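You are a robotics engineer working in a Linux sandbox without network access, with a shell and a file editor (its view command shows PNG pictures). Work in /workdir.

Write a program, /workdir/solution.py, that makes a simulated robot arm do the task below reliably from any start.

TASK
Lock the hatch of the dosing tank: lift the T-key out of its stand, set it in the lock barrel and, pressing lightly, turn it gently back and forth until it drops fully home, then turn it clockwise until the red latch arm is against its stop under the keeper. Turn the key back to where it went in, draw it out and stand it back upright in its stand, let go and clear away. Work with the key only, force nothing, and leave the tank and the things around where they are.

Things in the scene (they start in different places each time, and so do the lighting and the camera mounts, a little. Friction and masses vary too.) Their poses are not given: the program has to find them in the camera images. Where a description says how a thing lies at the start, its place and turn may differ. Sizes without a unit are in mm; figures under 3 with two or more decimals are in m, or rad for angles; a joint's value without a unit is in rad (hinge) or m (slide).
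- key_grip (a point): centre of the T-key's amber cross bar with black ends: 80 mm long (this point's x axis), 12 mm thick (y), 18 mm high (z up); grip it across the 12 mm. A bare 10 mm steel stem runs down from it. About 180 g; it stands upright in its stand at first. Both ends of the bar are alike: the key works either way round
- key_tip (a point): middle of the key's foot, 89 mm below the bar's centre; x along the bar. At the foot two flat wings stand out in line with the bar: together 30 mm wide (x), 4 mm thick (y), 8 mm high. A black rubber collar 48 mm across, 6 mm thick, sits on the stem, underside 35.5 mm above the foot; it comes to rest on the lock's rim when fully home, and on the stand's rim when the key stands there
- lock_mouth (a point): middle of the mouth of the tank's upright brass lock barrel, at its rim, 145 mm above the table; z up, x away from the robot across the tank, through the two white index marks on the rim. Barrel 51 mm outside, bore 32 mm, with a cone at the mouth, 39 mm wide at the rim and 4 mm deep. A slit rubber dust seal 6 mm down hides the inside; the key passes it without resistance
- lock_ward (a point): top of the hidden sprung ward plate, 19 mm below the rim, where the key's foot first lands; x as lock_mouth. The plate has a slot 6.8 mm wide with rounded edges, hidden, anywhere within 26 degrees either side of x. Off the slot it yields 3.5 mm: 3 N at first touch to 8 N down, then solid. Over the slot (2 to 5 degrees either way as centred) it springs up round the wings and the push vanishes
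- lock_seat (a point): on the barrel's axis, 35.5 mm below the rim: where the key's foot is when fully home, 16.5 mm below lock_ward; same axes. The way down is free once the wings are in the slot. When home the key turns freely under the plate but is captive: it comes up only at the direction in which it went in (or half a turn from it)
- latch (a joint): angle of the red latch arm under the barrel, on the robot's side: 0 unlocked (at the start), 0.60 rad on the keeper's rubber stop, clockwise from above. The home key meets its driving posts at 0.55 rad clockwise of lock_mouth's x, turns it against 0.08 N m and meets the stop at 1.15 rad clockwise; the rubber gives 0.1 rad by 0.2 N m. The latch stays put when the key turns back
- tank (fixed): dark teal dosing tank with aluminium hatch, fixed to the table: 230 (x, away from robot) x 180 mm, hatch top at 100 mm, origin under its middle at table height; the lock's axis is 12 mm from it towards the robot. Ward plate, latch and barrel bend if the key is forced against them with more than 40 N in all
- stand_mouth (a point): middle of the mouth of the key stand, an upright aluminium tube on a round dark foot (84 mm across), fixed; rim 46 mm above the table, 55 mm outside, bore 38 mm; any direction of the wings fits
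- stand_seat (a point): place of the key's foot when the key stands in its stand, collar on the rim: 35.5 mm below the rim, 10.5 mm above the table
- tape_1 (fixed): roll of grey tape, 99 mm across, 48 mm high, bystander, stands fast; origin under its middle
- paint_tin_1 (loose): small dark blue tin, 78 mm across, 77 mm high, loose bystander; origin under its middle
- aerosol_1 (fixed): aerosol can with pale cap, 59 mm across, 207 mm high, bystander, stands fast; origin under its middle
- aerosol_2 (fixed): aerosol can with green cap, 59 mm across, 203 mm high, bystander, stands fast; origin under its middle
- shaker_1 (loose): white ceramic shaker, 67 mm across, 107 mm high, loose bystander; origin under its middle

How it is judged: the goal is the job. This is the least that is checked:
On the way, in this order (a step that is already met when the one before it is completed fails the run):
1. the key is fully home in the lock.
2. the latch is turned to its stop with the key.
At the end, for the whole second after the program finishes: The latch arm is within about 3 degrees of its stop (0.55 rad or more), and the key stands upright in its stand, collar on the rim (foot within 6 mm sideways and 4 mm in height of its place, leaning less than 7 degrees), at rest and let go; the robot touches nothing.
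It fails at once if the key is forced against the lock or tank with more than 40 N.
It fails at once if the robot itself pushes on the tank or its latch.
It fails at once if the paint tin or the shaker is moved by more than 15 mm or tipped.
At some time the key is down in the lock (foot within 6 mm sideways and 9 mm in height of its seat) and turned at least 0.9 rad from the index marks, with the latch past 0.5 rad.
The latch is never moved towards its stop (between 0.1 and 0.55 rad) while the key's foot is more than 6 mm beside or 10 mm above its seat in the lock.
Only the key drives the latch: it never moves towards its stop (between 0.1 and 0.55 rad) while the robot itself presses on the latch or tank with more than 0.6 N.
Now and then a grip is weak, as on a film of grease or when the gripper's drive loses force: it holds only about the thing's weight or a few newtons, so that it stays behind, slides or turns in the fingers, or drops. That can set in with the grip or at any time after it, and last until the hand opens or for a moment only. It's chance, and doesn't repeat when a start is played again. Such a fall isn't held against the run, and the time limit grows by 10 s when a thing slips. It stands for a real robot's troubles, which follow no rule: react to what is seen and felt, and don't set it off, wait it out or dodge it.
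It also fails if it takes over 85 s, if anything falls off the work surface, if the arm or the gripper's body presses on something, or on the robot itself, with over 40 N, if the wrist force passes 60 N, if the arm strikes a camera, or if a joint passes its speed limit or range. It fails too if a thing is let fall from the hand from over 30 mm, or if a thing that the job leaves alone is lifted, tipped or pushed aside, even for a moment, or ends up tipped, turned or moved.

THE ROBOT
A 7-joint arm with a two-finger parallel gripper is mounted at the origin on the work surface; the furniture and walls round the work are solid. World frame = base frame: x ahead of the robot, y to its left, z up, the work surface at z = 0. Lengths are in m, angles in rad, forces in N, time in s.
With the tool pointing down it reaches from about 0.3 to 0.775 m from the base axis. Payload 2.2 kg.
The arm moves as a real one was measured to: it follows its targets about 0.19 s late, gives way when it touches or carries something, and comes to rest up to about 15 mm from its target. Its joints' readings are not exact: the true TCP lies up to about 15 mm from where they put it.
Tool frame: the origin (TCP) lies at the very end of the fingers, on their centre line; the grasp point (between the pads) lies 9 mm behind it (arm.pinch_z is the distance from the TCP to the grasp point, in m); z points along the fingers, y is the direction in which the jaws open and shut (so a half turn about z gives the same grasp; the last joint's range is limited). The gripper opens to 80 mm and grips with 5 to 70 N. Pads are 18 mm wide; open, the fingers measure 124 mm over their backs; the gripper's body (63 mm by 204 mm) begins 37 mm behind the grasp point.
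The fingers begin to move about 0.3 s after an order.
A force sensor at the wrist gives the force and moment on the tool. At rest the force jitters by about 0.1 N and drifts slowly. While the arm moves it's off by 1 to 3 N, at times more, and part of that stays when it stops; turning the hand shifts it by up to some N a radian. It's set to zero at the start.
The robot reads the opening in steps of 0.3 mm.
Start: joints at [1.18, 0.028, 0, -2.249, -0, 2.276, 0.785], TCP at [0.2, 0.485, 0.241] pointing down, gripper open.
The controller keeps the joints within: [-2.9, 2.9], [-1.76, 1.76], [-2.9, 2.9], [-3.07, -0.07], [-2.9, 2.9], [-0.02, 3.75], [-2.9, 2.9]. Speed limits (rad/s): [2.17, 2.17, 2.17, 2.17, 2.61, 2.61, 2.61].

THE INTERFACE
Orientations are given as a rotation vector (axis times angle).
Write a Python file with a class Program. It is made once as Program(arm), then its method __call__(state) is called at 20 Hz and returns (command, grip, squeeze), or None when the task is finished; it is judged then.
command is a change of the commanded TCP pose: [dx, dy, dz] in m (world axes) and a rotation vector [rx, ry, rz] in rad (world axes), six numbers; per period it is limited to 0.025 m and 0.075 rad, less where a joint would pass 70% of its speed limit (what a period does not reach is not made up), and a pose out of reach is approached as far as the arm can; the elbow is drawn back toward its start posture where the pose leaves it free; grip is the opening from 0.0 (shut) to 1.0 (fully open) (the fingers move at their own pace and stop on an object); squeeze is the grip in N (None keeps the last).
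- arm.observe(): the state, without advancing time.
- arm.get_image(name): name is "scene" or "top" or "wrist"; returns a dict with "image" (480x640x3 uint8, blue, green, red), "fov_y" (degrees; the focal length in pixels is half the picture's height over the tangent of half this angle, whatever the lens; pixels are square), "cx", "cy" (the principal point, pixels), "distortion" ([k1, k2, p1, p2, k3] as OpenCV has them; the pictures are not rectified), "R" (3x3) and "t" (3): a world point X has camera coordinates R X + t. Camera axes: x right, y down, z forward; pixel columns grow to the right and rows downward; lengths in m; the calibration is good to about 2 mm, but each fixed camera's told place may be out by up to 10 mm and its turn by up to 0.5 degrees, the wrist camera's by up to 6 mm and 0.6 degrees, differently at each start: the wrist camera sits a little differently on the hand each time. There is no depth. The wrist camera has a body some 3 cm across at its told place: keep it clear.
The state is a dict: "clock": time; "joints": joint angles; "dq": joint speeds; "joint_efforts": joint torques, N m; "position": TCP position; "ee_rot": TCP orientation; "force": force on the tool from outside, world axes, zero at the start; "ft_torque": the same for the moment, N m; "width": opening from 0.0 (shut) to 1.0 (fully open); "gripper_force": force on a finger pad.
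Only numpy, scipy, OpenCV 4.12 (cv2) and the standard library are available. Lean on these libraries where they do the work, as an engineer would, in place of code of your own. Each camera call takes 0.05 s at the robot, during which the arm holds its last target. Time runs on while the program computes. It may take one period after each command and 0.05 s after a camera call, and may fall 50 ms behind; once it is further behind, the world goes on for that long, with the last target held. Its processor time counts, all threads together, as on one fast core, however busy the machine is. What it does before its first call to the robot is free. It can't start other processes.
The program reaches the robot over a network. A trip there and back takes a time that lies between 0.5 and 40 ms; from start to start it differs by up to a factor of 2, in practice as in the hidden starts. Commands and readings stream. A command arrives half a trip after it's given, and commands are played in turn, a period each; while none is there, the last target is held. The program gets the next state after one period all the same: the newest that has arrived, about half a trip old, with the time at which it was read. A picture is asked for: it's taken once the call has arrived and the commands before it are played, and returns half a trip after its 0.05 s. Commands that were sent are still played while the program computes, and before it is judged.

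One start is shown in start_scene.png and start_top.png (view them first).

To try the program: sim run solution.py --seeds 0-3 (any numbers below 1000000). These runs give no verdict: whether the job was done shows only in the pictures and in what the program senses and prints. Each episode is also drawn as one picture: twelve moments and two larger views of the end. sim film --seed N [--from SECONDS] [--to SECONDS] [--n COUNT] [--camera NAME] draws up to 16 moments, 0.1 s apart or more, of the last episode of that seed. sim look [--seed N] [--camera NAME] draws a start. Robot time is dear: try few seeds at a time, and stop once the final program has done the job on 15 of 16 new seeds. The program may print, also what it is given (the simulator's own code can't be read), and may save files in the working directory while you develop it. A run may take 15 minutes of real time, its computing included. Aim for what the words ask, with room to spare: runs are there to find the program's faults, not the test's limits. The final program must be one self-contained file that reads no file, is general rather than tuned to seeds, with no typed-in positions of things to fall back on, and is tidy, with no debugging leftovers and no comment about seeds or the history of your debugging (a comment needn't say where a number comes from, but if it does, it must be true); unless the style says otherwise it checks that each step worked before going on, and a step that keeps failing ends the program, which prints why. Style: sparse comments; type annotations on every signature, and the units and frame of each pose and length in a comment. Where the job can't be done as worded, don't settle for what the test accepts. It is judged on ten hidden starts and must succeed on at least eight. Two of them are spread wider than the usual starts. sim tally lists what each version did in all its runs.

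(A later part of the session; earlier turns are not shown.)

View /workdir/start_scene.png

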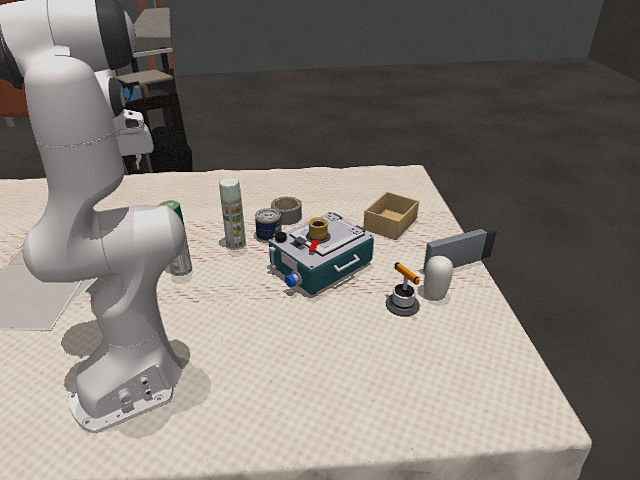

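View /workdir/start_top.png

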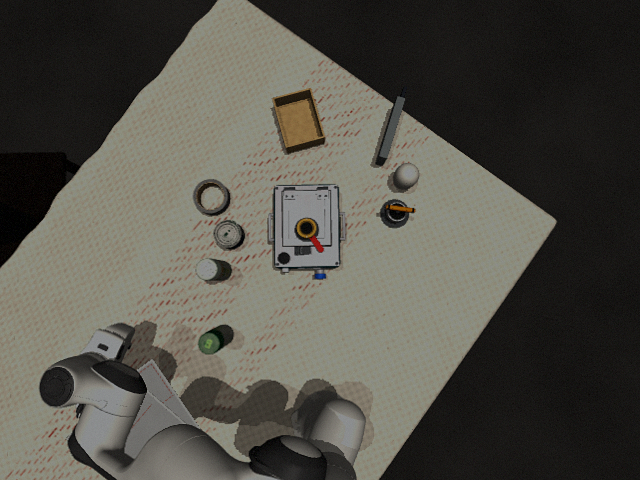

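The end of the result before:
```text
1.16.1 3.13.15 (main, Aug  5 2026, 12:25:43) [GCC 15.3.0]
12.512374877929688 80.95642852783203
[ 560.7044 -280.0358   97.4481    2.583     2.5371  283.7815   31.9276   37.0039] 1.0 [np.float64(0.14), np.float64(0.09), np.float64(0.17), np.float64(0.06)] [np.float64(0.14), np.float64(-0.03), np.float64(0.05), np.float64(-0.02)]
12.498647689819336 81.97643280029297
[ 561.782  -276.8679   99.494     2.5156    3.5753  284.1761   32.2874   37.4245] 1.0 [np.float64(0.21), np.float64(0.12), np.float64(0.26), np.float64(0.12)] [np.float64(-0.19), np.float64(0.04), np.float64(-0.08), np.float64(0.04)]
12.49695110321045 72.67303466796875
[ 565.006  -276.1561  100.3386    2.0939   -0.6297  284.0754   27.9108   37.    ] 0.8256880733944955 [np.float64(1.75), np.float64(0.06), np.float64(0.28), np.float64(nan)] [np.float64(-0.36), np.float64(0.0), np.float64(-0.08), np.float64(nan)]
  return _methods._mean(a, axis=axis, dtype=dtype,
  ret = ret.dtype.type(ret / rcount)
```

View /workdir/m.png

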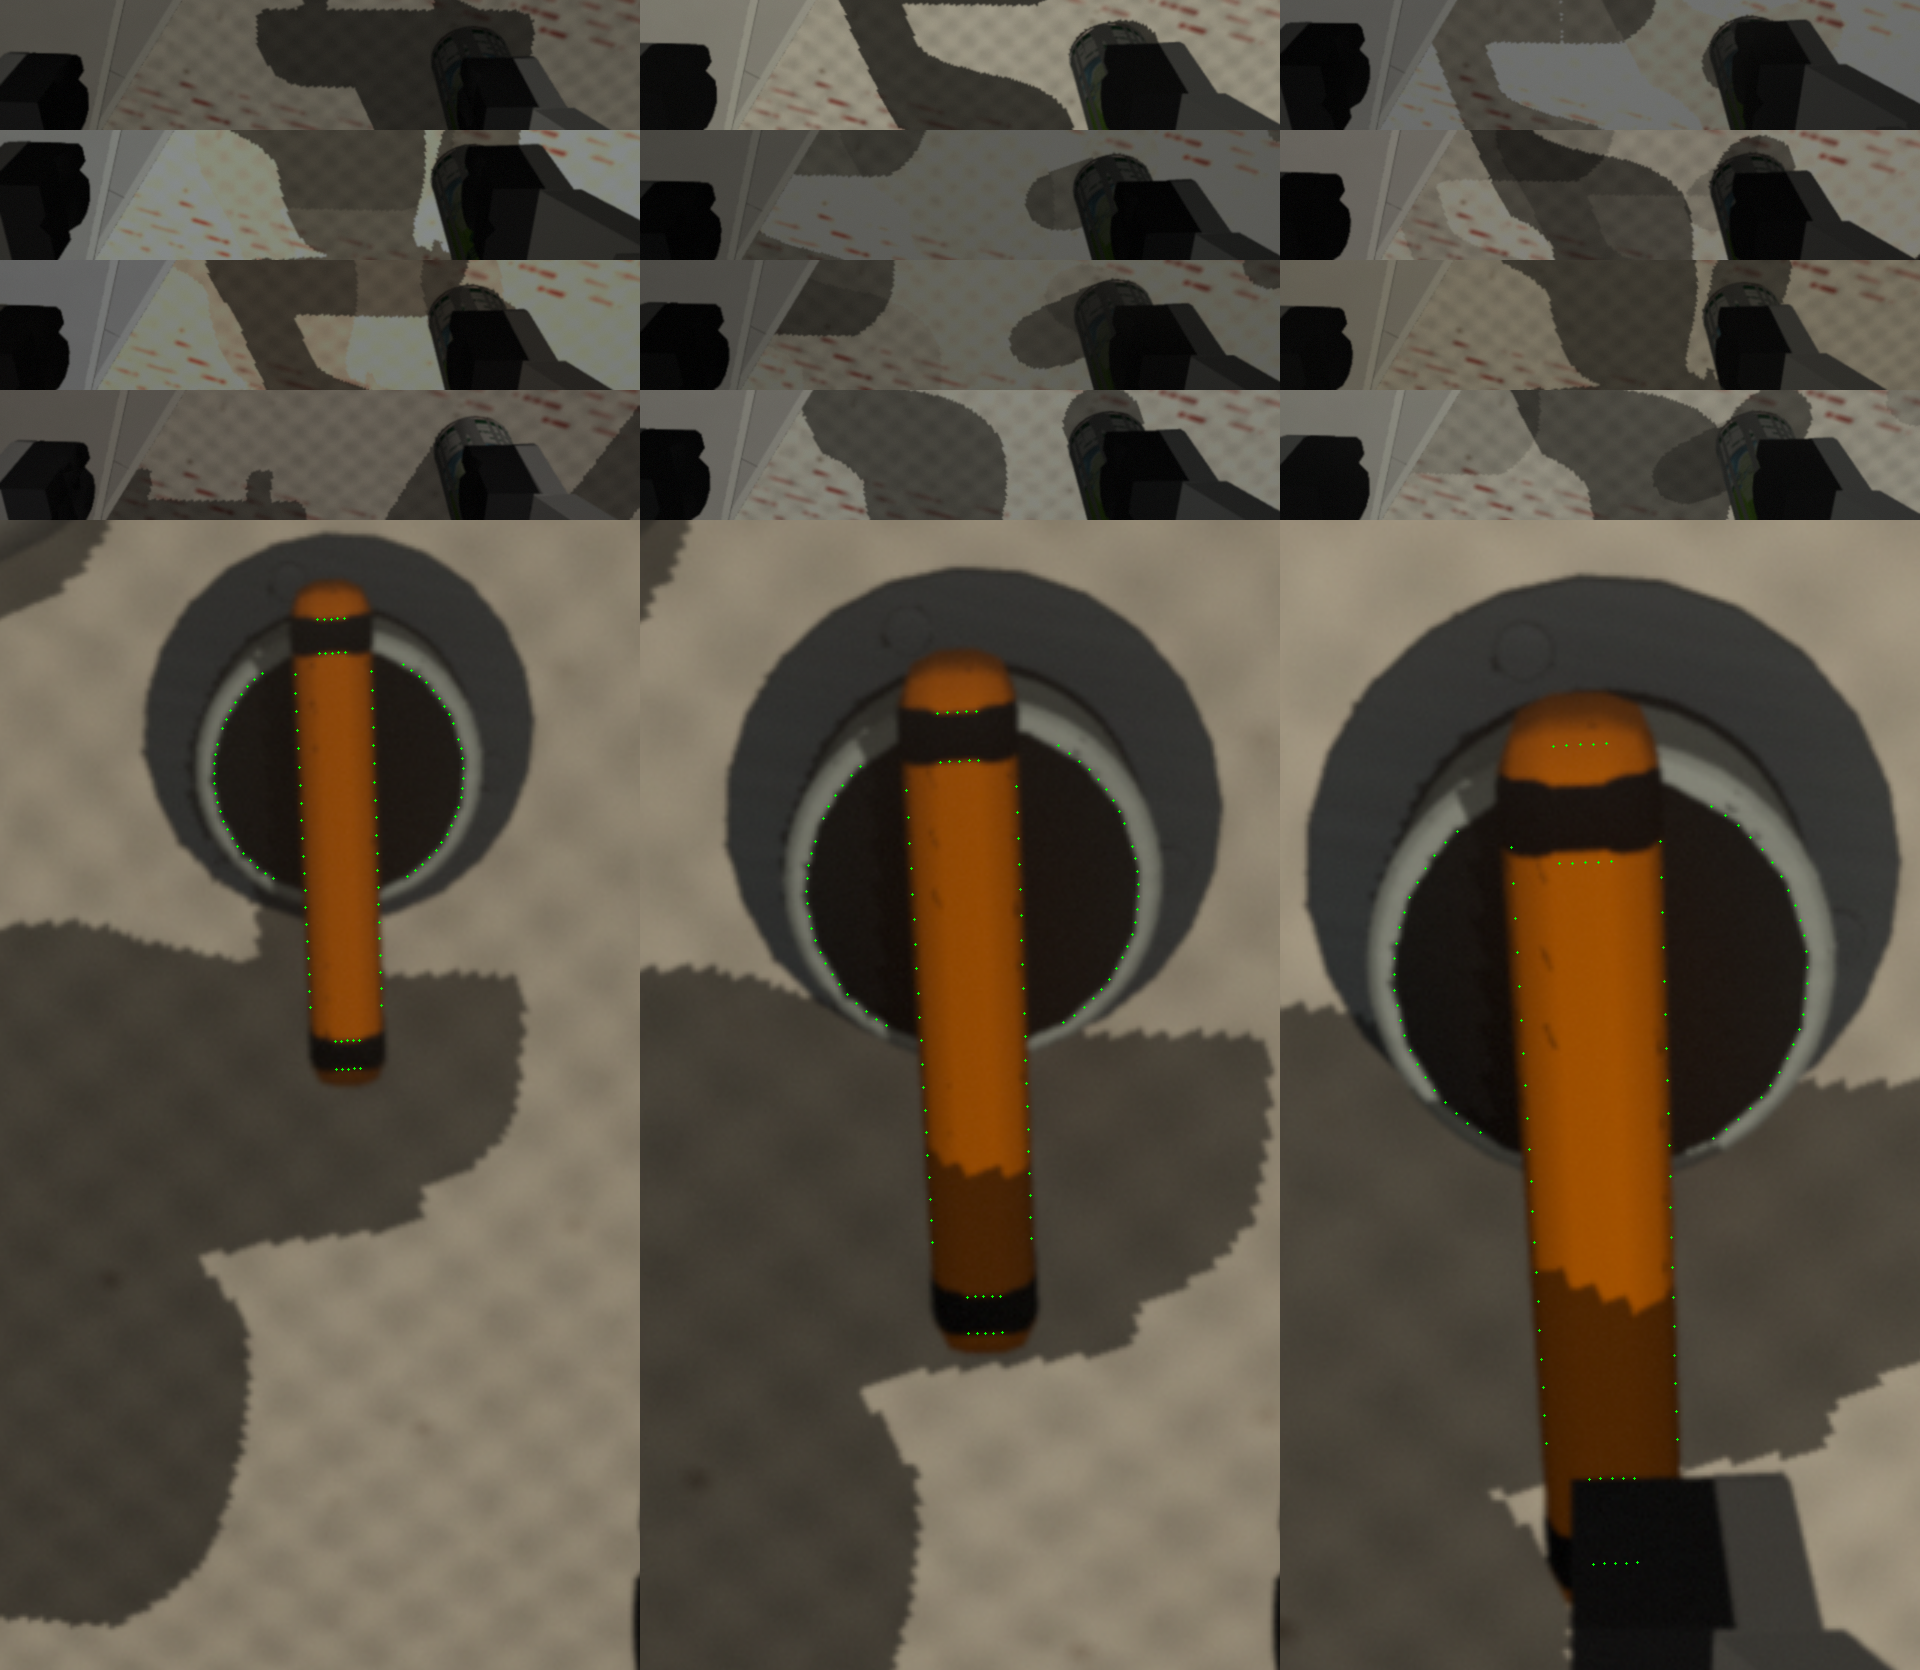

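```bash
cd /workdir; cat > solution.py <<'E'
"""Lock the dosing tank's hatch with the T-key and stand the key back in its stand.

Units are m, rad, s, N and N m. Points and poses (4x4) are in the world frame unless a
comment names another. The key frame has its origin at the foot, x along the bar and z up
the stem. A yaw is anticlockwise from world x, seen from above.
"""
from collections import deque
from collections.abc import Callable, Generator
from dataclasses import dataclass, replace
from typing import Any

import cv2
import numpy as np
from numpy.typing import ArrayLike
from scipy.ndimage import gaussian_filter1d, map_coordinates
from scipy.optimize import least_squares
from scipy.spatial.transform import Rotation

Array = np.ndarray
Steps = Generator[None, None, Any]  # yields once per control period

PERIOD = 0.05  # s
LAG = 4  # periods by which the arm trails its target
UP = np.array([0.0, 0.0, 1.0])

# Key: m, key frame
BAR_Z, BAR_HALF_WIDTH, BAR_HALF_HEIGHT = 0.089, 0.006, 0.009
BAND_INNER_X, BAND_OUTER_X = 0.032, 0.037
COLLAR_RADIUS, COLLAR_BOTTOM, COLLAR_TOP = 0.024, 0.0355, 0.0415

# Lock and stand: m; heights above the table, depths below the rim
LOCK_HEIGHT, STAND_HEIGHT = 0.145, 0.046
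RIM_RADIUS, BORE_RADIUS = 0.0255, 0.016
CONE_DEPTH, WARD_DEPTH, SEAT_DEPTH, LATCH_DEPTH = 0.004, 0.019, 0.0355, 0.033
SLOT_RANGE = np.radians(26)  # rad either side of the index marks
STOP_TURN = 1.15  # rad of the key, clockwise from the index marks
LATCH_TRAVEL = 0.60  # rad

# Fingers: m, tool frame
PAD_HALF_WIDTH, FULL_OPENING = 0.009, 0.080

SQUEEZE, LIGHT_PUSH, FORCE_LIMIT = 60.0, 5.0, 25.0  # N
TRIES = 4


class Failure(Exception):
    """A step did not work."""


class Slip(Failure):
    """The key is no longer held as it was gripped."""


def make_pose(position: ArrayLike, rotvec: ArrayLike = (0.0, 0.0, 0.0)) -> Array:
    pose = np.eye(4)
    pose[:3, :3] = cv2.Rodrigues(np.array(rotvec, float))[0]
    pose[:3, 3] = position
    return pose


def transform(pose: Array, points: ArrayLike) -> Array:
    return np.asarray(points) @ pose[:3, :3].T + pose[:3, 3]


def pose_error(goal: Array, pose: Array) -> Array:
    """Shift (m) and rotation vector (rad) from pose to goal, in their common frame."""
    turn = Rotation.from_matrix(goal[:3, :3] @ pose[:3, :3].T)
    return np.r_[goal[:3, 3] - pose[:3, 3], turn.as_rotvec()]


def yaw_of(pose: Array) -> float:
    return float(np.arctan2(pose[1, 0], pose[0, 0]))


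def nearest_half_turn(yaw: float, near: float) -> float:
    return near + (yaw - near + np.pi / 2) % np.pi - np.pi / 2


def limited(vector: Array, length: float) -> Array:
    return vector * length / max(np.linalg.norm(vector), length)


def spokes(count: int) -> Array:
    angles = np.linspace(0, 2 * np.pi, count, endpoint=False)
    return np.c_[np.cos(angles), np.sin(angles), np.zeros(count)]


def levelled(reading: Array, lean: Array) -> Array:
    """TCP pose corrected by lean, the readings' error (rad) about the radial and tangential axes."""
    radial = np.r_[reading[:2, 3], 0.0] / np.linalg.norm(reading[:2, 3])
    hand = make_pose(reading[:3, 3], lean[0] * radial + lean[1] * np.array([-radial[1], radial[0], 0]))
    hand[:3, :3] = hand[:3, :3] @ reading[:3, :3]
    return hand


@dataclass
class View:
    image: Array
    matrix: Array
    distortion: Array
    pose: Array  # camera in the world

    @staticmethod
    def take(arm: Any, name: str) -> "View":
        shot = arm.get_image(name)
        focal = shot["image"].shape[0] / 2 / np.tan(np.radians(shot["fov_y"]) / 2)
        matrix = np.array([[focal, 0, shot["cx"]], [0, focal, shot["cy"]], [0, 0, 1]])
        to_camera = np.r_[np.c_[shot["R"], shot["t"]], [[0, 0, 0, 1]]]
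        return View(shot["image"], matrix, np.array(shot["distortion"]), np.linalg.inv(to_camera))

    def project(self, points: Array) -> Array:
        local = transform(np.linalg.inv(self.pose), points)
        return cv2.projectPoints(local, np.zeros(3), np.zeros(3), self.matrix, self.distortion)[0][:, 0]

    def pixels(self, length: float, at: Array) -> int:
        return int(np.ceil(length * self.matrix[0, 0] / np.linalg.norm(at - self.pose[:3, 3])))

    def plan(self, centre: Array, half: float, cell: float) -> tuple[Array, Array]:
        """The level square round centre (columns along x, rows along y) and its first cell's place."""
        corner = centre - [half, half, 0]
        to_ray = self.pose[:3, :3].T @ np.c_[[cell, 0, 0], [0, cell, 0], corner - self.pose[:3, 3]]
        size = round(2 * half / cell) + 1
        maps = cv2.initUndistortRectifyMap(
            self.matrix, self.distortion, np.linalg.inv(to_ray), np.eye(3), (size, size), cv2.CV_32FC1)
        return cv2.remap(self.image, *maps, cv2.INTER_LINEAR), corner


# Weights on blue, green and red that make each material stand out
BRASS, AMBER, GREY = (-1.0, 1.0, 0.0), (-1.5, 0.0, 1.0), (0.5, 0.5, 0.0)


def channel(image: Array, weights: tuple[float, float, float]) -> Array:
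    return cv2.GaussianBlur(cv2.transform(image, np.array([weights])).astype(np.float32), (5, 5), 0.8)


def warmth(image: Array) -> Array:
    """From 0 to 1: how much each pixel looks like brass or amber."""
    hsv = cv2.cvtColor(cv2.GaussianBlur(image, (3, 3), 0.7), cv2.COLOR_BGR2HSV)
    strength = np.clip((hsv[..., 1].astype(np.float32) - 90) / 80, 0, 1)
    return strength * (cv2.inRange(hsv, (8, 0, 35), (34, 255, 255)) > 0)


def best_match(score: Array, shape: Array) -> tuple[float, Array]:
    """Where (column, row, 0) the shape is best filled and its surroundings are empty, and how well."""
    kernel = shape / shape.sum() - 2.0 * ~shape / (~shape).sum()
    _, quality, _, cell = cv2.minMaxLoc(cv2.filter2D(score, -1, kernel, borderType=cv2.BORDER_CONSTANT))
    return quality, np.r_[cell, 0]


def grid(half: float, cell: float) -> tuple[Array, ...]:
    ticks = np.arange(-round(half / cell), round(half / cell) + 1) * cell
    return np.meshgrid(ticks, ticks)


def spot_lock(view: View, centre: Array, half: float) -> Array:
    """Rough place of the lock's mouth in the level square round centre."""
    cell = 0.002
    image, corner = view.plan(centre, half, cell)
    radius = np.hypot(*grid(0.04, cell))
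    quality, at = best_match(warmth(image), (radius > BORE_RADIUS) & (radius < RIM_RADIUS))
    if quality < 0.2:
        raise Failure("the lock barrel is not in sight")
    return corner + at * cell


def spot_key(view: View, centre: Array, half: float, cell: float, lock: Array | None = None) -> Array:
    """Rough pose of an upright key with its foot in the level square round centre, not at lock."""
    image, corner = view.plan(centre + (BAR_Z + BAR_HALF_HEIGHT / 2) * UP, half, cell)
    score = warmth(image)
    if lock is not None:
        cv2.circle(score, ((lock - corner)[:2] / cell).astype(int).tolist(), round(0.06 / cell), 0, -1)
    x, y = grid(0.05, cell)
    bars = [(abs(x * c + y * s) < 0.04) & (abs(y * c - x * s) < 0.007) for c, s, _ in spokes(32)[:16]]
    quality, at = max((best_match(score, bar) for bar in bars), key=lambda match: match[0])
    if quality < 0.25:
        raise Failure("the key is not in sight")
    cells = cv2.findNonZero((score > 0.7 * quality).astype(np.uint8))[:, 0]
    middle, size, degrees = cv2.minAreaRect(cells[np.linalg.norm(cells - at[:2], axis=1) < 0.05 / cell])
    yaw = np.radians(degrees + 90 * (size[1] > size[0]))
    return make_pose(np.r_[corner[:2] + np.array(middle) * cell, centre[2]], yaw * UP)


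def find_edges(view: View, level: Array, points: Array, normals: Array, reach: int) -> tuple[Array, ...]:
    """Where level falls along each point's normal, within reach pixels: pixels, directions, found."""
    start = view.project(points)
    along = view.project(points + 1e-4 * normals) - start
    along /= np.linalg.norm(along, axis=1, keepdims=True)
    offsets = np.arange(-reach - 3, reach + 3.1, 0.5)
    lines = start[:, None] + offsets[:, None] * along[:, None]
    profile = map_coordinates(level, [lines[..., 1], lines[..., 0]], order=1, mode="nearest")
    # Relative contrast prefers a material's border to a shadow's.
    before, after = profile[:, 2:-10], profile[:, 10:-2]
    contrast = (before - after) / (before + after + 20)
    window = contrast.argmax(axis=1)[:, None] + np.arange(12)
    fall = np.maximum(np.take_along_axis(-np.diff(profile), window, axis=1), 1e-3) ** 2
    shift = np.average(offsets[window] + 0.25, weights=fall, axis=1)
    return start + shift[:, None] * along, along, contrast.max(axis=1) > 0.15


def fit_outline(view: View, pose: Array, outline: Callable[[Array], list[tuple]], freedoms: int,
                last_row: float) -> tuple[Array, float]:
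    """Refine a pose against the edges above last_row; also the share of its worst part that agrees.

    outline maps the camera's place to parts (colour, points, normals), all in the thing's frame.
    """
    levels = {colour: channel(view.image, colour) for colour in {part[0] for part in outline(UP)}}

    def moved(step: Array) -> Array:  # step: mm and 0.01 rad, thing's frame
        full = np.r_[step, np.zeros(6 - freedoms)]
        return pose @ make_pose(full[:3] / 1000, full[3:] / 100)

    def misses(step: Array) -> Array:  # pixels
        return ((view.project(transform(moved(step), model)) - edges) * along).sum(axis=1) * found

    for span in (0.004, 0.002, 0.0007):
        parts = []
        for index, (colour, points, normals) in enumerate(outline((np.linalg.inv(pose) @ view.pose)[:3, 3])):
            world = transform(pose, points)
            reach = view.pixels(span, world.mean(axis=0))
            seen = view.project(world)[:, 1] < last_row - reach
            if not seen.any():
                return pose, 0.0
            hits = find_edges(view, levels[colour], world[seen], normals[seen] @ pose[:3, :3].T, reach)
            parts.append((np.full(seen.sum(), index), points[seen], *hits))
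        part, model, edges, along, found = map(np.concatenate, zip(*parts))
        fit = least_squares(misses, np.zeros(freedoms), loss="soft_l1", f_scale=reach / 8, ftol=1e-3, max_nfev=12)
        pose = moved(fit.x)
    agrees = found & (abs(fit.fun) < 1.5)
    return pose, float((np.bincount(part, agrees) / np.bincount(part)).min())


def lock_outline(eye: Array) -> list[tuple]:
    """The borders of the brass rim that have no brass behind them; frame at the lock's mouth."""
    out = spokes(90)
    far, near = out[out @ eye < RIM_RADIUS * 0.8], out[out @ eye > BORE_RADIUS]
    return [(BRASS, far * RIM_RADIUS, far), (BRASS, near * BORE_RADIUS - CONE_DEPTH * UP, -near)]


def key_outline(eye: Array) -> list[tuple]:
    """The rounded bar's sides, its black bands and the collar; key frame."""
    shoulder = BAR_HALF_HEIGHT - BAR_HALF_WIDTH
    sides = np.array([
        (x, s * BAR_HALF_WIDTH, BAR_Z + shoulder * np.sign(BAR_HALF_WIDTH - s * eye[1]), 0, s, 0)
        for x in np.linspace(-0.028, 0.028, 24) for s in (1, -1)])
    bands = np.array([
        (s * x, y, BAR_Z + BAR_HALF_HEIGHT, s * way, 0, 0)
        for x, way in ((BAND_INNER_X, 1), (BAND_OUTER_X, -1))
        for y in np.linspace(-0.002, 0.002, 6) for s in (1, -1)])
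    out = spokes(80)
    collar = out * COLLAR_RADIUS + np.outer(np.where(out @ eye > COLLAR_RADIUS, COLLAR_BOTTOM, COLLAR_TOP), UP)
    past_bar = collar[:, 1] + (eye[1] - collar[:, 1]) * (BAR_Z - collar[:, 2]) / (eye[2] - collar[:, 2])
    clear = abs(past_bar) > 1.5 * BAR_HALF_WIDTH
    return [(AMBER, *np.hsplit(sides, 2)), (AMBER, *np.hsplit(bands, 2)), (GREY, collar[clear], -out[clear])]


def measure_lock(view: View, near: Array) -> Array:
    """Middle of the lock's mouth."""
    pose = make_pose(spot_lock(view, near, 0.08))
    for _ in range(3):
        pose, agreement = fit_outline(view, pose, lock_outline, 3, view.image.shape[0])
        if agreement > 0.6:
            return pose[:3, 3]
    raise Failure("the lock's rim cannot be made out")


def polar_samples(view: View, centre: Array, radii: Array) -> Array:
    """Blue, green and red on level circles round centre: 3 x radii x 720 half degrees of yaw."""
    pixels = view.project(centre + (radii[:, None, None] * spokes(720)).reshape(-1, 3))
    samples = cv2.remap(view.image, pixels.reshape(-1, 720, 2).astype(np.float32), None, cv2.INTER_LINEAR)
    return np.moveaxis(samples.astype(float), 2, 0)


def index_yaw(view: View, mouth: Array) -> float:
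    """Yaw of the line through the white index marks, away from the robot."""
    blue, _, red = polar_samples(view, mouth, np.linspace(0.021, 0.024, 4))
    pale = gaussian_filter1d((blue / (red + 10)).mean(axis=0), 3, mode="wrap")
    yaw = np.radians(pale.reshape(2, -1).sum(axis=0).argmax() / 2)
    return nearest_half_turn(yaw, np.arctan2(mouth[1], mouth[0]))


def latch_yaw(view: View, mouth: Array) -> float:
    """Yaw (0 to 2 pi) of the red latch arm, NaN if it is hidden."""
    blue, green, red = polar_samples(view, mouth - LATCH_DEPTH * UP, np.linspace(0.036, 0.046, 6))
    on_arm = np.flatnonzero(((red > 1.8 * green + 10) & (green - blue < 0.2 * red)).mean(axis=0) > 0.5)
    return float(np.radians(np.median(on_arm) / 2)) if len(on_arm) > 20 else np.nan


def calibrate(views: list[View], mouths: list[Array], told: Array) -> tuple[Array, Array, Array]:
    """Camera pose (tool frame), lean of the hand and lock mouth that make the wrist views agree.

    told is the camera's told pose in the tool frame. The open fingers' ends fix its height.
    """
    readings = [view.pose @ np.linalg.inv(told) for view in views]
    sightings = [transform(np.linalg.inv(view.pose), mouth) for view, mouth in zip(views, mouths)]
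    on_hand = replace(views[0], pose=told)
    ends = np.array([(PAD_HALF_WIDTH, s * (FULL_OPENING / 2 + y), 0)
                     for y in np.linspace(0.004, 0.008, 5) for s in (1, -1)])
    brightest = channel(np.max([view.image for view in views], axis=0), GREY)
    edges, along, found = find_edges(on_hand, brightest, ends, np.array([-1.0, 0, 0]), 40)

    def unpack(x: Array) -> tuple[Array, Array, Array]:  # x: mm and mrad
        x = x / 1000
        return told @ make_pose(x[:3], x[3:6]), x[6:8], mouths[0] + x[8:]

    def misses(x: Array) -> Array:  # in units of the expected error
        mount, lean, mouth = unpack(x)
        spread = [transform(levelled(r, lean) @ mount, s) - mouth for r, s in zip(readings, sightings)]
        fingers = ((replace(on_hand, pose=mount).project(ends) - edges) * along).sum(axis=1)[found]
        return np.r_[np.ravel(spread) / 0.0003, np.median(fingers) if found.any() else 0,
                     x[:3] / 4, x[3:6] / 6, x[6:8] / 20]

    return unpack(least_squares(misses, np.zeros(11), method="lm", ftol=1e-4).x)


class Program:
    def __init__(self, arm: Any) -> None:
        cv2.setNumThreads(1)
        self.arm = arm
        self.state = arm.observe()
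        self.command = self.reading  # commanded TCP pose
        self.told_mount = np.linalg.inv(self.reading) @ View.take(arm, "wrist").pose  # tool frame
        self.mount = self.told_mount  # calibrated wrist camera pose, tool frame
        self.lean = np.zeros(2)
        self.ideal_hold = make_pose((BAR_Z - arm.pinch_z) * UP, (np.pi, 0, 0))  # key pose, tool frame
        self.hold = self.ideal_hold  # as measured; an empty hand is steered by the ideal one
        self.goal = self.place  # x, y, z of the key's foot and its yaw
        self.past_goals = deque([self.key], maxlen=LAG)
        self.trim = np.zeros(6)  # shift and turn added to the goal against joint friction
        self.opening = FULL_OPENING  # m
        self.grip_width = 0.0  # m
        self.zero = np.zeros(6)  # force and moment without contact
        self.checked_at = 0.0  # s
        self.lock = np.zeros(3)  # middle of the lock's mouth
        self.stand = np.zeros(4)  # x, y, z of the key's foot in its stand and its yaw
        self.rest = np.zeros(3)  # where the key's foot would stand if it were let go
        self.index_yaw = self.slot_yaw = self.open_latch_yaw = 0.0
        self.sweeps = 0
        self.steps = self.job()

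    def __call__(self, state: dict[str, Any]) -> tuple[Array, float, float] | None:
        self.state = state
        try:
            next(self.steps)
        except StopIteration:
            return None
        goal = make_pose(self.goal[:3], self.goal[3] * UP)
        self.past_goals.append(goal)
        trimmed = make_pose(self.goal[:3] + self.trim[:3], self.trim[3:]) @ make_pose(0, self.goal[3] * UP)
        change = pose_error(trimmed @ np.linalg.inv(self.hold), self.command)
        change = np.r_[limited(change[:3], 0.024), limited(change[3:], 0.074)]
        turned = make_pose(self.command[:3, 3] + change[:3], change[3:])
        turned[:3, :3] = turned[:3, :3] @ self.command[:3, :3]
        self.command = turned
        return change, self.opening / FULL_OPENING, SQUEEZE

    # Sensing

    @property
    def reading(self) -> Array:
        return make_pose(self.state["position"], self.state["ee_rot"])

    @property
    def key(self) -> Array:
        return levelled(self.reading, self.lean) @ self.hold

    @property
    def place(self) -> Array:
        """x, y, z of the key's foot and its yaw."""
        key = self.key
        return np.r_[key[:3, 3], yaw_of(key)]

    @property
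    def depth(self) -> float:
        """Of the key's foot below the lock's rim."""
        return self.lock[2] - self.place[2]

    @property
    def load(self) -> Array:
        """Contact force and moment, world axes."""
        return np.r_[self.state["force"], self.state["ft_torque"]] - self.zero

    @property
    def width(self) -> float:
        return self.state["width"] * FULL_OPENING

    def corrected(self, view: View) -> View:
        return replace(view, pose=levelled(view.pose @ np.linalg.inv(self.told_mount), self.lean) @ self.mount)

    def look(self) -> View:
        return self.corrected(View.take(self.arm, "wrist"))

    def fit_key(self, view: View, guesses: list[Array]) -> Array:
        finger_row = replace(view, pose=self.mount).project(np.array([[PAD_HALF_WIDTH, 0, 0]]))[0, 1]
        for guess in guesses:
            pose, agreement = fit_outline(view, guess, key_outline, 6, finger_row - 5)
            if agreement > 0.55:
                return pose
        raise Failure("the key cannot be made out")

    def see_hold(self) -> Array:
        """Pose of the key at or near the fingers, tool frame."""
        view = self.look()
        hand = view.pose @ np.linalg.inv(self.mount)
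        held = hand @ self.hold
        guesses = [held, make_pose(self.rest, yaw_of(held) * UP)]
        guesses += [held @ make_pose((BAR_Z + slide) * UP, (0, swing, 0)) @ make_pose(-BAR_Z * UP)
                    for swing in (0, 0.15, -0.15) for slide in (-0.006, 0.006, -0.012)]
        self.checked_at = self.state["clock"]
        return np.linalg.inv(hand) @ self.fit_key(view, guesses)

    def check_grip(self, every: float = 0.0) -> None:
        """Feel the grip, and look at it if the last look is older than every seconds."""
        if abs(self.width - self.grip_width) > 0.0015 or self.state["gripper_force"] < SQUEEZE / 3:
            raise Slip("the grip gave way")
        if self.state["clock"] - self.checked_at >= every:
            to_bar = make_pose(BAR_Z * UP)
            moved = pose_error(self.see_hold() @ to_bar, self.hold @ to_bar)
            if np.linalg.norm(moved[:3]) > 0.0025 or np.linalg.norm(moved[3:]) > 0.06:
                raise Slip("the key moved in the fingers")

    def tare(self) -> Steps:
        loads = []
        for _ in range(4):
            yield
            loads.append(self.load)
        self.zero += np.mean(loads, axis=0)

    # Motion

    def steer_by(self, hold: Array) -> None:
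        """Take hold (tool frame) as the key's pose without moving the fingers from their place."""
        hand = make_pose(self.goal[:3], self.goal[3] * UP) @ np.linalg.inv(self.hold)
        self.hold = hold
        self.goal = np.r_[transform(hand @ hold, BAR_Z * UP) - BAR_Z * UP, yaw_of(hand @ hold)]
        self.past_goals = deque([self.key], maxlen=LAG)

    def tick(self, touching: bool = False) -> Steps:
        """Let one period pass, trimming off the tracking error; in contact, yield to side forces."""
        error = pose_error(self.past_goals[0], self.key)
        change = np.r_[0.08 * limited(error[:3], 0.003) + 0.12 * limited(error[:3], 0.0007),
                       0.1 * limited(error[3:], 0.02)]
        if touching:
            side = self.load[:2] - limited(self.load[:2], 2.5)
            change[:2] += 0.0002 * limited(side, 3.0)
            change[[2, 5]] = 0
        self.trim += change
        self.trim = np.r_[limited(self.trim[:3], 0.025), limited(self.trim[3:], 0.1)]
        yield
        if np.linalg.norm(self.load[:3]) > FORCE_LIMIT:
            self.goal = self.place + np.r_[limited(self.load[:3], 0.003), 0]
            for _ in range(2 * LAG):
                yield
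            raise Failure("something is in the way")

    def pause(self, seconds: float, touching: bool = False) -> Steps:
        for _ in range(round(seconds / PERIOD)):
            yield from self.tick(touching)

    def move(self, foot: Array, yaw: float, speed: float = 0.35, touching: bool = False) -> Steps:
        """Take the key's foot along a straight line; speed is the peak, m/s."""
        start = self.goal.copy()
        way = np.r_[foot, yaw] - start
        distance = np.linalg.norm(way[:3])
        seconds = max(np.pi / 2 * max(distance / speed, abs(way[3]) / 1.3), 2.2 * np.sqrt(distance), 0.2)
        for phase in np.linspace(0, np.pi, int(seconds / PERIOD) + 2)[1:]:
            self.goal = start + way * (1 - np.cos(phase)) / 2
            yield from self.tick(touching)

    def move_to_height(self, height: float, speed: float = 0.35) -> Steps:
        yield from self.move(np.r_[self.goal[:2], height], self.goal[3], speed)

    def settle(self, tolerance: float) -> Steps:
        """Wait until the key's foot stays within tolerance (m) of the vertical through its goal."""
        calm = 0
        for _ in range(40):
            yield from self.tick()
            error = self.goal - self.place
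            calm = calm + 1 if np.linalg.norm(error[:2]) < tolerance and abs(error[2]) < 0.0015 else 0
            if calm == LAG:
                return
        if np.linalg.norm(error[:3]) > 0.004:
            raise Failure("the arm does not reach its goal")

    def press(self, force: float, speed: float) -> Steps:
        """One period of pushing the key down with force (pulling if negative), at most at speed."""
        self.goal[2] += np.clip(0.004 * (self.load[2] - force), -speed, speed) * PERIOD
        yield from self.tick(touching=True)

    # Gripping

    def open_fingers(self, opening: float) -> Steps:
        self.opening = opening
        for _ in range(40):
            yield from self.tick(touching=True)
            if self.width > opening - 0.002:
                return
        raise Failure("the fingers do not open")

    def grip(self, foot: Array, yaw: float) -> Steps:
        """Close on the bar of the upright key that stands at foot."""
        yield from self.move(foot, yaw, 0.12)
        yield from self.settle(0.0012)
        self.opening = 0.0
        for _ in range(40):
            yield from self.tick(touching=True)
            if self.state["gripper_force"] > SQUEEZE * 0.8:
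                break
        yield from self.pause(0.2, touching=True)
        self.grip_width = self.width
        if abs(self.width - 2 * BAR_HALF_WIDTH) > 0.003:
            raise Slip("the fingers did not close on the bar")
        self.steer_by(self.see_hold())

    def regrip(self) -> Steps:
        """Set the key down in the lock or stand, between barely open fingers, and grip it afresh."""
        self.goal = self.place
        yield from self.pause(0.2, touching=True)
        if self.width > BAR_HALF_WIDTH:
            self.steer_by(self.see_hold())
            while self.goal[2] > self.rest[2] and self.load[2] < 2:
                self.goal[2] -= 0.025 * PERIOD
                yield from self.tick(touching=True)
        yield from self.open_fingers(0.022)
        yield from self.pause(0.2)
        key = levelled(self.reading, self.lean) @ self.see_hold()
        self.steer_by(self.ideal_hold)
        yield from self.grip(transform(key, BAR_Z * UP) - BAR_Z * UP, yaw_of(key))
        yield from self.move(np.r_[self.rest[:2], self.goal[2]], self.goal[3], touching=True)

    # The job

    def job(self) -> Steps:
        try:
            for step in (self.survey, self.take_key, self.lift_key, self.enter_lock, self.find_slot,
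                         self.throw_latch, self.draw_key, self.stand_key, self.clear_away):
                yield from self.attempt(step)
            print("The hatch is locked and the key is back in its stand.")
        except Failure as reason:
            print(f"Gave up: {reason}.")
            self.goal = self.place
            yield

    def attempt(self, step: Callable[[], Steps]) -> Steps:
        slipped = False
        for _ in range(TRIES):
            try:
                if slipped:
                    yield from self.regrip()
                    slipped = False
                yield from step()
                return
            except Failure as reason:
                print(f"{self.state['clock']:.1f} s, {step.__name__}: {reason}")
                slipped = slipped or isinstance(reason, Slip)
                yield
        raise Failure(f"{step.__name__} failed {TRIES} times")

    def survey(self) -> Steps:
        """Find lock and key from above, then calibrate the wrist camera by looking round the lock."""
        top = View.take(self.arm, "top")
        below = top.pose[:2, 3]
        mouth = spot_lock(top, np.r_[below, LOCK_HEIGHT], 0.5)
        key = spot_key(top, np.r_[below, STAND_HEIGHT - SEAT_DEPTH], 0.6, 0.003, mouth)
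        yield from self.move_to_height(LOCK_HEIGHT + 0.1)
        views, mouths = [], []
        for height, turn in ((0.1, 1.0), (0.0, 1.0), (0.0, -1.0), (0.1, -1.0)):
            yield from self.move(mouth + height * UP, np.arctan2(mouth[1], mouth[0]) + turn, 0.45)
            yield from self.pause(0.4)
            views.append(View.take(self.arm, "wrist"))
            mouths.append(measure_lock(views[-1], mouth))
            mouth = mouths[0]
        self.mount, self.lean, self.lock = calibrate(views, mouths, self.told_mount)
        self.trim += pose_error(self.reading @ self.hold, self.key)
        views = [self.corrected(view) for view in views]
        self.index_yaw = float(np.median([index_yaw(view, self.lock) for view in views]))
        self.open_latch_yaw = latch_yaw(views[-1], self.lock)
        if np.isnan(self.open_latch_yaw):
            raise Failure("the latch arm is not in sight")
        self.stand = np.r_[key[:3, 3] + (self.lock[2] - LOCK_HEIGHT) * UP, yaw_of(key)]

    def see_standing_key(self) -> Array:
        view = self.look()
        guesses = [spot_key(view, self.stand[:3] + rise * UP, 0.08, 0.001) for rise in (0, 0.008, -0.008)]
        return self.fit_key(view, [self.fit_key(view, guesses)])

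    def take_key(self) -> Steps:
        self.opening = 0.04
        self.steer_by(self.ideal_hold)
        yaw = nearest_half_turn(self.stand[3], np.arctan2(self.stand[1], self.stand[0]) + 0.2)
        yield from self.move(self.stand[:3] + 0.13 * UP, yaw)
        yield from self.move_to_height(self.stand[2] + 0.09)
        yield from self.pause(0.4)
        key = self.see_standing_key()
        self.stand = np.r_[transform(key, COLLAR_TOP * UP) - COLLAR_TOP * UP, nearest_half_turn(yaw_of(key), yaw)]
        self.rest = self.stand[:3].copy()
        yield from self.move(self.rest + 0.035 * UP, self.stand[3])
        yield from self.grip(self.rest, self.stand[3])

    def lift_key(self) -> Steps:
        for rise in (0.012, 0.028):
            yield from self.move_to_height(self.stand[2] + rise, 0.06)
            yield from self.pause(0.2)
            self.check_grip()

    def hover(self, mouth: Array, yaw: float) -> Steps:
        """Carry the key clear over the tank and poise its foot just above mouth."""
        height = self.lock[2] + 0.025
        yield from self.move_to_height(height)
        yield from self.move(np.r_[mouth[:2], height], yaw)
        yield from self.move_to_height(mouth[2] + 0.025)
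        yield from self.pause(0.2)
        if self.width < BAR_HALF_WIDTH:
            raise Failure("the key fell from the fingers")
        self.steer_by(self.see_hold())
        yield from self.move(mouth + 0.005 * UP, yaw, 0.04)
        yield from self.settle(0.001)
        yield from self.tare()

    def enter_lock(self) -> Steps:
        """Lower the key through the lock's mouth towards the ward plate."""
        if self.depth < 2 * CONE_DEPTH or np.linalg.norm((self.place[:3] - self.lock)[:2]) > BORE_RADIUS:
            yield from self.hover(self.lock, self.index_yaw + SLOT_RANGE)
        self.rest = self.lock - WARD_DEPTH * UP
        for _ in range(80):
            if self.depth > 3 * CONE_DEPTH:
                return
            yield from self.press(LIGHT_PUSH, 0.015)
        raise Failure("the key does not enter the barrel")

    def find_slot(self) -> Steps:
        """Press lightly and turn to and fro until the key sinks through the ward plate to its seat."""
        while not (yield from self.sink()):
            yield from self.sweep()
        self.check_grip()
        self.rest = np.r_[self.lock[:2], self.place[2]]
        self.lock[2] = self.rest[2] + SEAT_DEPTH

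    def sink(self) -> Steps:
        """Go down until the key bears a light push; whether it is then home."""
        firm, in_slot = 0, []
        for _ in range(120):
            yield from self.press(LIGHT_PUSH, 0.012)
            self.check_grip(0.6)
            self.goal[3] += 0.02 * np.clip(self.load[5], -0.3, 0.3)
            if self.depth > WARD_DEPTH + 0.005:
                in_slot.append(self.place[3])
            firm = firm + 1 if self.load[2] > 0.75 * LIGHT_PUSH else 0
            if firm >= LAG:
                self.slot_yaw = float(np.median(in_slot or [self.place[3]]))
                return self.depth > SEAT_DEPTH - 0.004
        raise Failure("the key meets nothing in the lock")

    def sweep(self) -> Steps:
        """Turn on the ward plate until its push vanishes or the wings catch; each pass a little aside."""
        asides = (0.0, 0.0012, -0.0012, 0.0024, -0.0024, 0.0)  # m, across the wings
        pushes = deque([self.load[2]], maxlen=10)
        while self.sweeps < len(asides):
            way = 1 if self.sweeps % 2 else -1
            self.goal[3] += way * 0.2 * PERIOD
            across = np.array([-np.sin(self.goal[3]), np.cos(self.goal[3])])
            self.goal[:2] = self.lock[:2] + asides[self.sweeps] * across
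            yield from self.press(LIGHT_PUSH, 0.004)
            if self.load[2] < np.median(pushes) - 2.2 or -way * self.load[5] > 0.15:
                self.goal[3] = self.place[3] + way * 0.02
                return
            pushes.append(self.load[2])
            self.check_grip(1.0)
            if way * (self.place[3] - self.index_yaw) > SLOT_RANGE + 0.02:
                self.sweeps += 1
        raise Failure("the key does not drop into the slot")

    def turn(self, yaw: float, speed: float, moment: float) -> Steps:
        """Turn the home key to yaw, at up to speed (rad/s), unless it resists with moment first."""
        way = np.sign(yaw - self.place[3])
        for count in range(200):
            left = way * (yaw - self.place[3])
            if left < 0.01 or -way * self.load[5] > moment:
                return
            self.goal[3] += way * min(speed, 0.1 * (count + 1), 0.04 + 1.8 * left) * PERIOD
            yield from self.press(1.5, 0.005)
            self.check_grip(1.0)
        raise Failure("the key does not turn")

    def throw_latch(self) -> Steps:
        stop = self.index_yaw - STOP_TURN
        yield from self.turn(stop + 0.08, 0.5, 0.3)
        yield from self.turn(stop - 0.08, 0.1, 0.17)
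        self.check_grip()
        travel = self.open_latch_yaw - latch_yaw(self.look(), self.lock)
        if not travel > LATCH_TRAVEL - 0.04:
            raise Failure(f"the latch is seen at {travel:.2f} rad, short of its stop")

    def draw_key(self) -> Steps:
        """Turn back to the slot and pull lightly, rocking the key while it is caught under the plate."""
        yield from self.turn(self.slot_yaw, 0.7, 0.3)
        caught = 0
        for _ in range(160):
            if self.depth < 2 * CONE_DEPTH:
                self.check_grip()
                return
            if self.load[2] < -3:
                caught += 1
                self.goal[3] = self.slot_yaw + min(0.04 + 0.0015 * caught, 0.15) * np.sin(caught / 8)
            self.goal[3] += 0.02 * np.clip(self.load[5], -0.3, 0.3)
            yield from self.press(-LIGHT_PUSH, 0.02)
            self.check_grip(0.5)
        raise Failure("the key does not come out")

    def stand_key(self) -> Steps:
        yield from self.hover(self.stand[:3] + SEAT_DEPTH * UP, self.stand[3])
        self.rest = self.stand[:3].copy()
        for _ in range(100):
            yield from self.press(LIGHT_PUSH, 0.02)
            if self.load[2] > 2 and self.place[2] < self.rest[2] + 0.005:
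                self.goal[2] = self.place[2]
                return
            if self.place[2] < self.rest[2] + 0.02:
                self.check_grip(0.6)
        raise Failure("the key does not go down into its stand")

    def clear_away(self) -> Steps:
        yield from self.open_fingers(0.04)
        self.steer_by(self.ideal_hold)
        yield from self.move_to_height(self.stand[2] + 0.12)
        yield from self.pause(0.4)
        key = self.see_standing_key()
        if np.linalg.norm(key[:3, 3] - self.stand[:3]) > 0.006 or key[2, 2] < np.cos(0.1):
            raise Failure("the key does not stand properly in its stand")
E
cat > devtail.py <<'E'

import pickle, os
np.set_printoptions(precision=3,suppress=True,linewidth=200)
_P=Program; _take=View.take; PICS=[]; FITS=[]
def take(arm,name):
    v=_take(arm,name); PICS.append((name,dict(image=v.image,K=v.matrix,D=v.distortion,pose=v.pose),CUR[0])); return v
View.take=staticmethod(take); CUR=[(0,'')]
_fit=fit_outline
def fit_outline(*a):
    r=_fit(*a); FITS.append((CUR[0],len(PICS)-1,a[1],r,a[0].pose,a[4])); return r
_ly=latch_yaw
def latch_yaw(*a):
    r=_ly(*a); print('   latch',round(r,3)); return r
class Program(_P):
    def __init__(s,arm):
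        s.log=[];s.holds=[];super().__init__(arm)
    def where(s):
        g=s.steps;n=[]
        while g is not None: n.append(g.gi_code.co_name);g=g.gi_yieldfrom
        return '/'.join(x for x in n if x not in('job','attempt','tick','press'))
    def see_hold(s):
        h=super().see_hold();s.holds.append((CUR[0],pose_error(h@make_pose(BAR_Z*UP),s.ideal_hold@make_pose(BAR_Z*UP))*1e3));return h
    def inject(s,r): return r
    def __call__(s,st):
        try: r=super().__call__(st)
        except Exception:
            import traceback;print(traceback.format_exc());r=None
        w=s.where();CUR[0]=(round(st['clock'],2),w)
        s.log.append(dict(st,w=w,goal=s.goal.copy(),place=s.place,load=s.load,trim=s.trim.copy(),lock=s.lock.copy(),iy=s.index_yaw,tilt=s.key[:2,2]))
        if r is None or st['clock']>104:
            n=f"d/r_{int(PICS[1][1]['image'].sum())%10000}.pkl"
            pickle.dump((s.log,PICS,FITS,s.holds,dict(mount=s.mount,told=s.told_mount,lean=s.lean,lock=s.lock,stand=s.stand)),open(n,'wb'))
            L=[l for l in s.log if l['w'].split('/')[0] in('find_slot','throw_latch','draw_key')]
            print(n,'mount',(pose_error(s.mount,s.told_mount)*1e3).round(1),'lean',s.lean,'lock',s.lock,'iy %.2f'%s.index_yaw,'stand',s.stand)
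            if L: print('   slot %.2f sweeps %d maxturn %.3f'%(s.slot_yaw-s.index_yaw,s.sweeps,max(s.index_yaw-l['place'][3] for l in L)),'maxload',np.max([abs(l['load']) for l in L],0).round(2),'dz %.1f'%((L[-1]['lock'][2]-L[0]['lock'][2])*1e3),'minagree %.2f'%min(f[3][1] for f in FITS),'end',((FITS[-1][3][0][:3,3]-s.stand[:3])*1e3).round(1),FITS[-1][3][0][:2,2])
            T={}
            for l in s.log:T.setdefault(l['w'].split('/')[0],round(l['clock'],1))
            print('  ',T); return None
        return s.inject(r)
E
cat > dev.sh <<'E'
cat solution.py devtail.py $2 > dev.py; sim run dev.py --seeds $1
E
cat > lg.py <<'E'
import pickle,sys,numpy as np
np.set_printoptions(suppress=True,linewidth=220,formatter={'float':lambda x:'%6.1f'%x})
log,pics,fits,holds,cal=pickle.load(open(f'd/r_{sys.argv[1]}.pkl','rb'))
a,b,k=map(float,sys.argv[2:5])
for l in [l for l in log if a<=l['clock']<=b][::int(k)]:
    o=np.r_[l['lock'],l['iy']] if np.linalg.norm(l['place'][:2]-l['lock'][:2])<.1 else cal['stand']
    print('%.2f %-20s'%(l['clock'],l['w'][-20:]),'P',(l['place']-o)*1e3,'G',((l['goal']-o)*1e3)[2:],'F',l['load']*[1,1,1,100,100,100],'tr',l['trim'][:3]*1e3,'%.1f %.0f'%(l['width']*80,l['gripper_force']))
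for h in holds:
    if a<=h[0][0]<=b: print(h[1],h[0])
print([(f[0][0],f[1],round(f[3][1],2)) for f in fits if a<=f[0][0]<=b])
E
sh dev.sh 1
```

```text
seed 1: ran (36.82 s, 0.95 s of it while the program computed)
  peaks (forces smoothed over 0.04 s; joint_speed as a share of its limit): {'wrist_N': 3.44, 'joint_speed': 0.61}
  printed:
       latch 3.962
    14.9 s, take_key: the key cannot be made out
    29.3 s, find_slot: the key moved in the fingers
    33.3 s, find_slot: the key cannot be made out
    34.6 s, find_slot: the key cannot be made out
    35.1 s, find_slot: the key cannot be made out
    Gave up: find_slot failed 4 times.
    d/r_6150.pkl mount [ 3.3  4.3  2.3  1.7 -1.7 -0.7] lean [0.039 0.006] lock [ 0.546 -0.016  0.146] iy 0.19 stand [ 0.566 -0.28   0.009 -0.301]
       slot -0.19 sweeps 0 maxturn -0.456 maxload [1.16 1.38 2.7  0.28 0.31 0.02] dz 0.0 minagree 0.00 end [-21.  265.4  99.4] [-0.028 -0.018]
       {'survey': 0.1, 'take_key': 8.6, '': 14.9, 'lift_key': 20.2, 'enter_lock': 21.4, 'find_slot': 28.6, 'regrip': 29.5}
seed 1 drawn, picture: /workdir/pics/film_4_1.png
1 run
```

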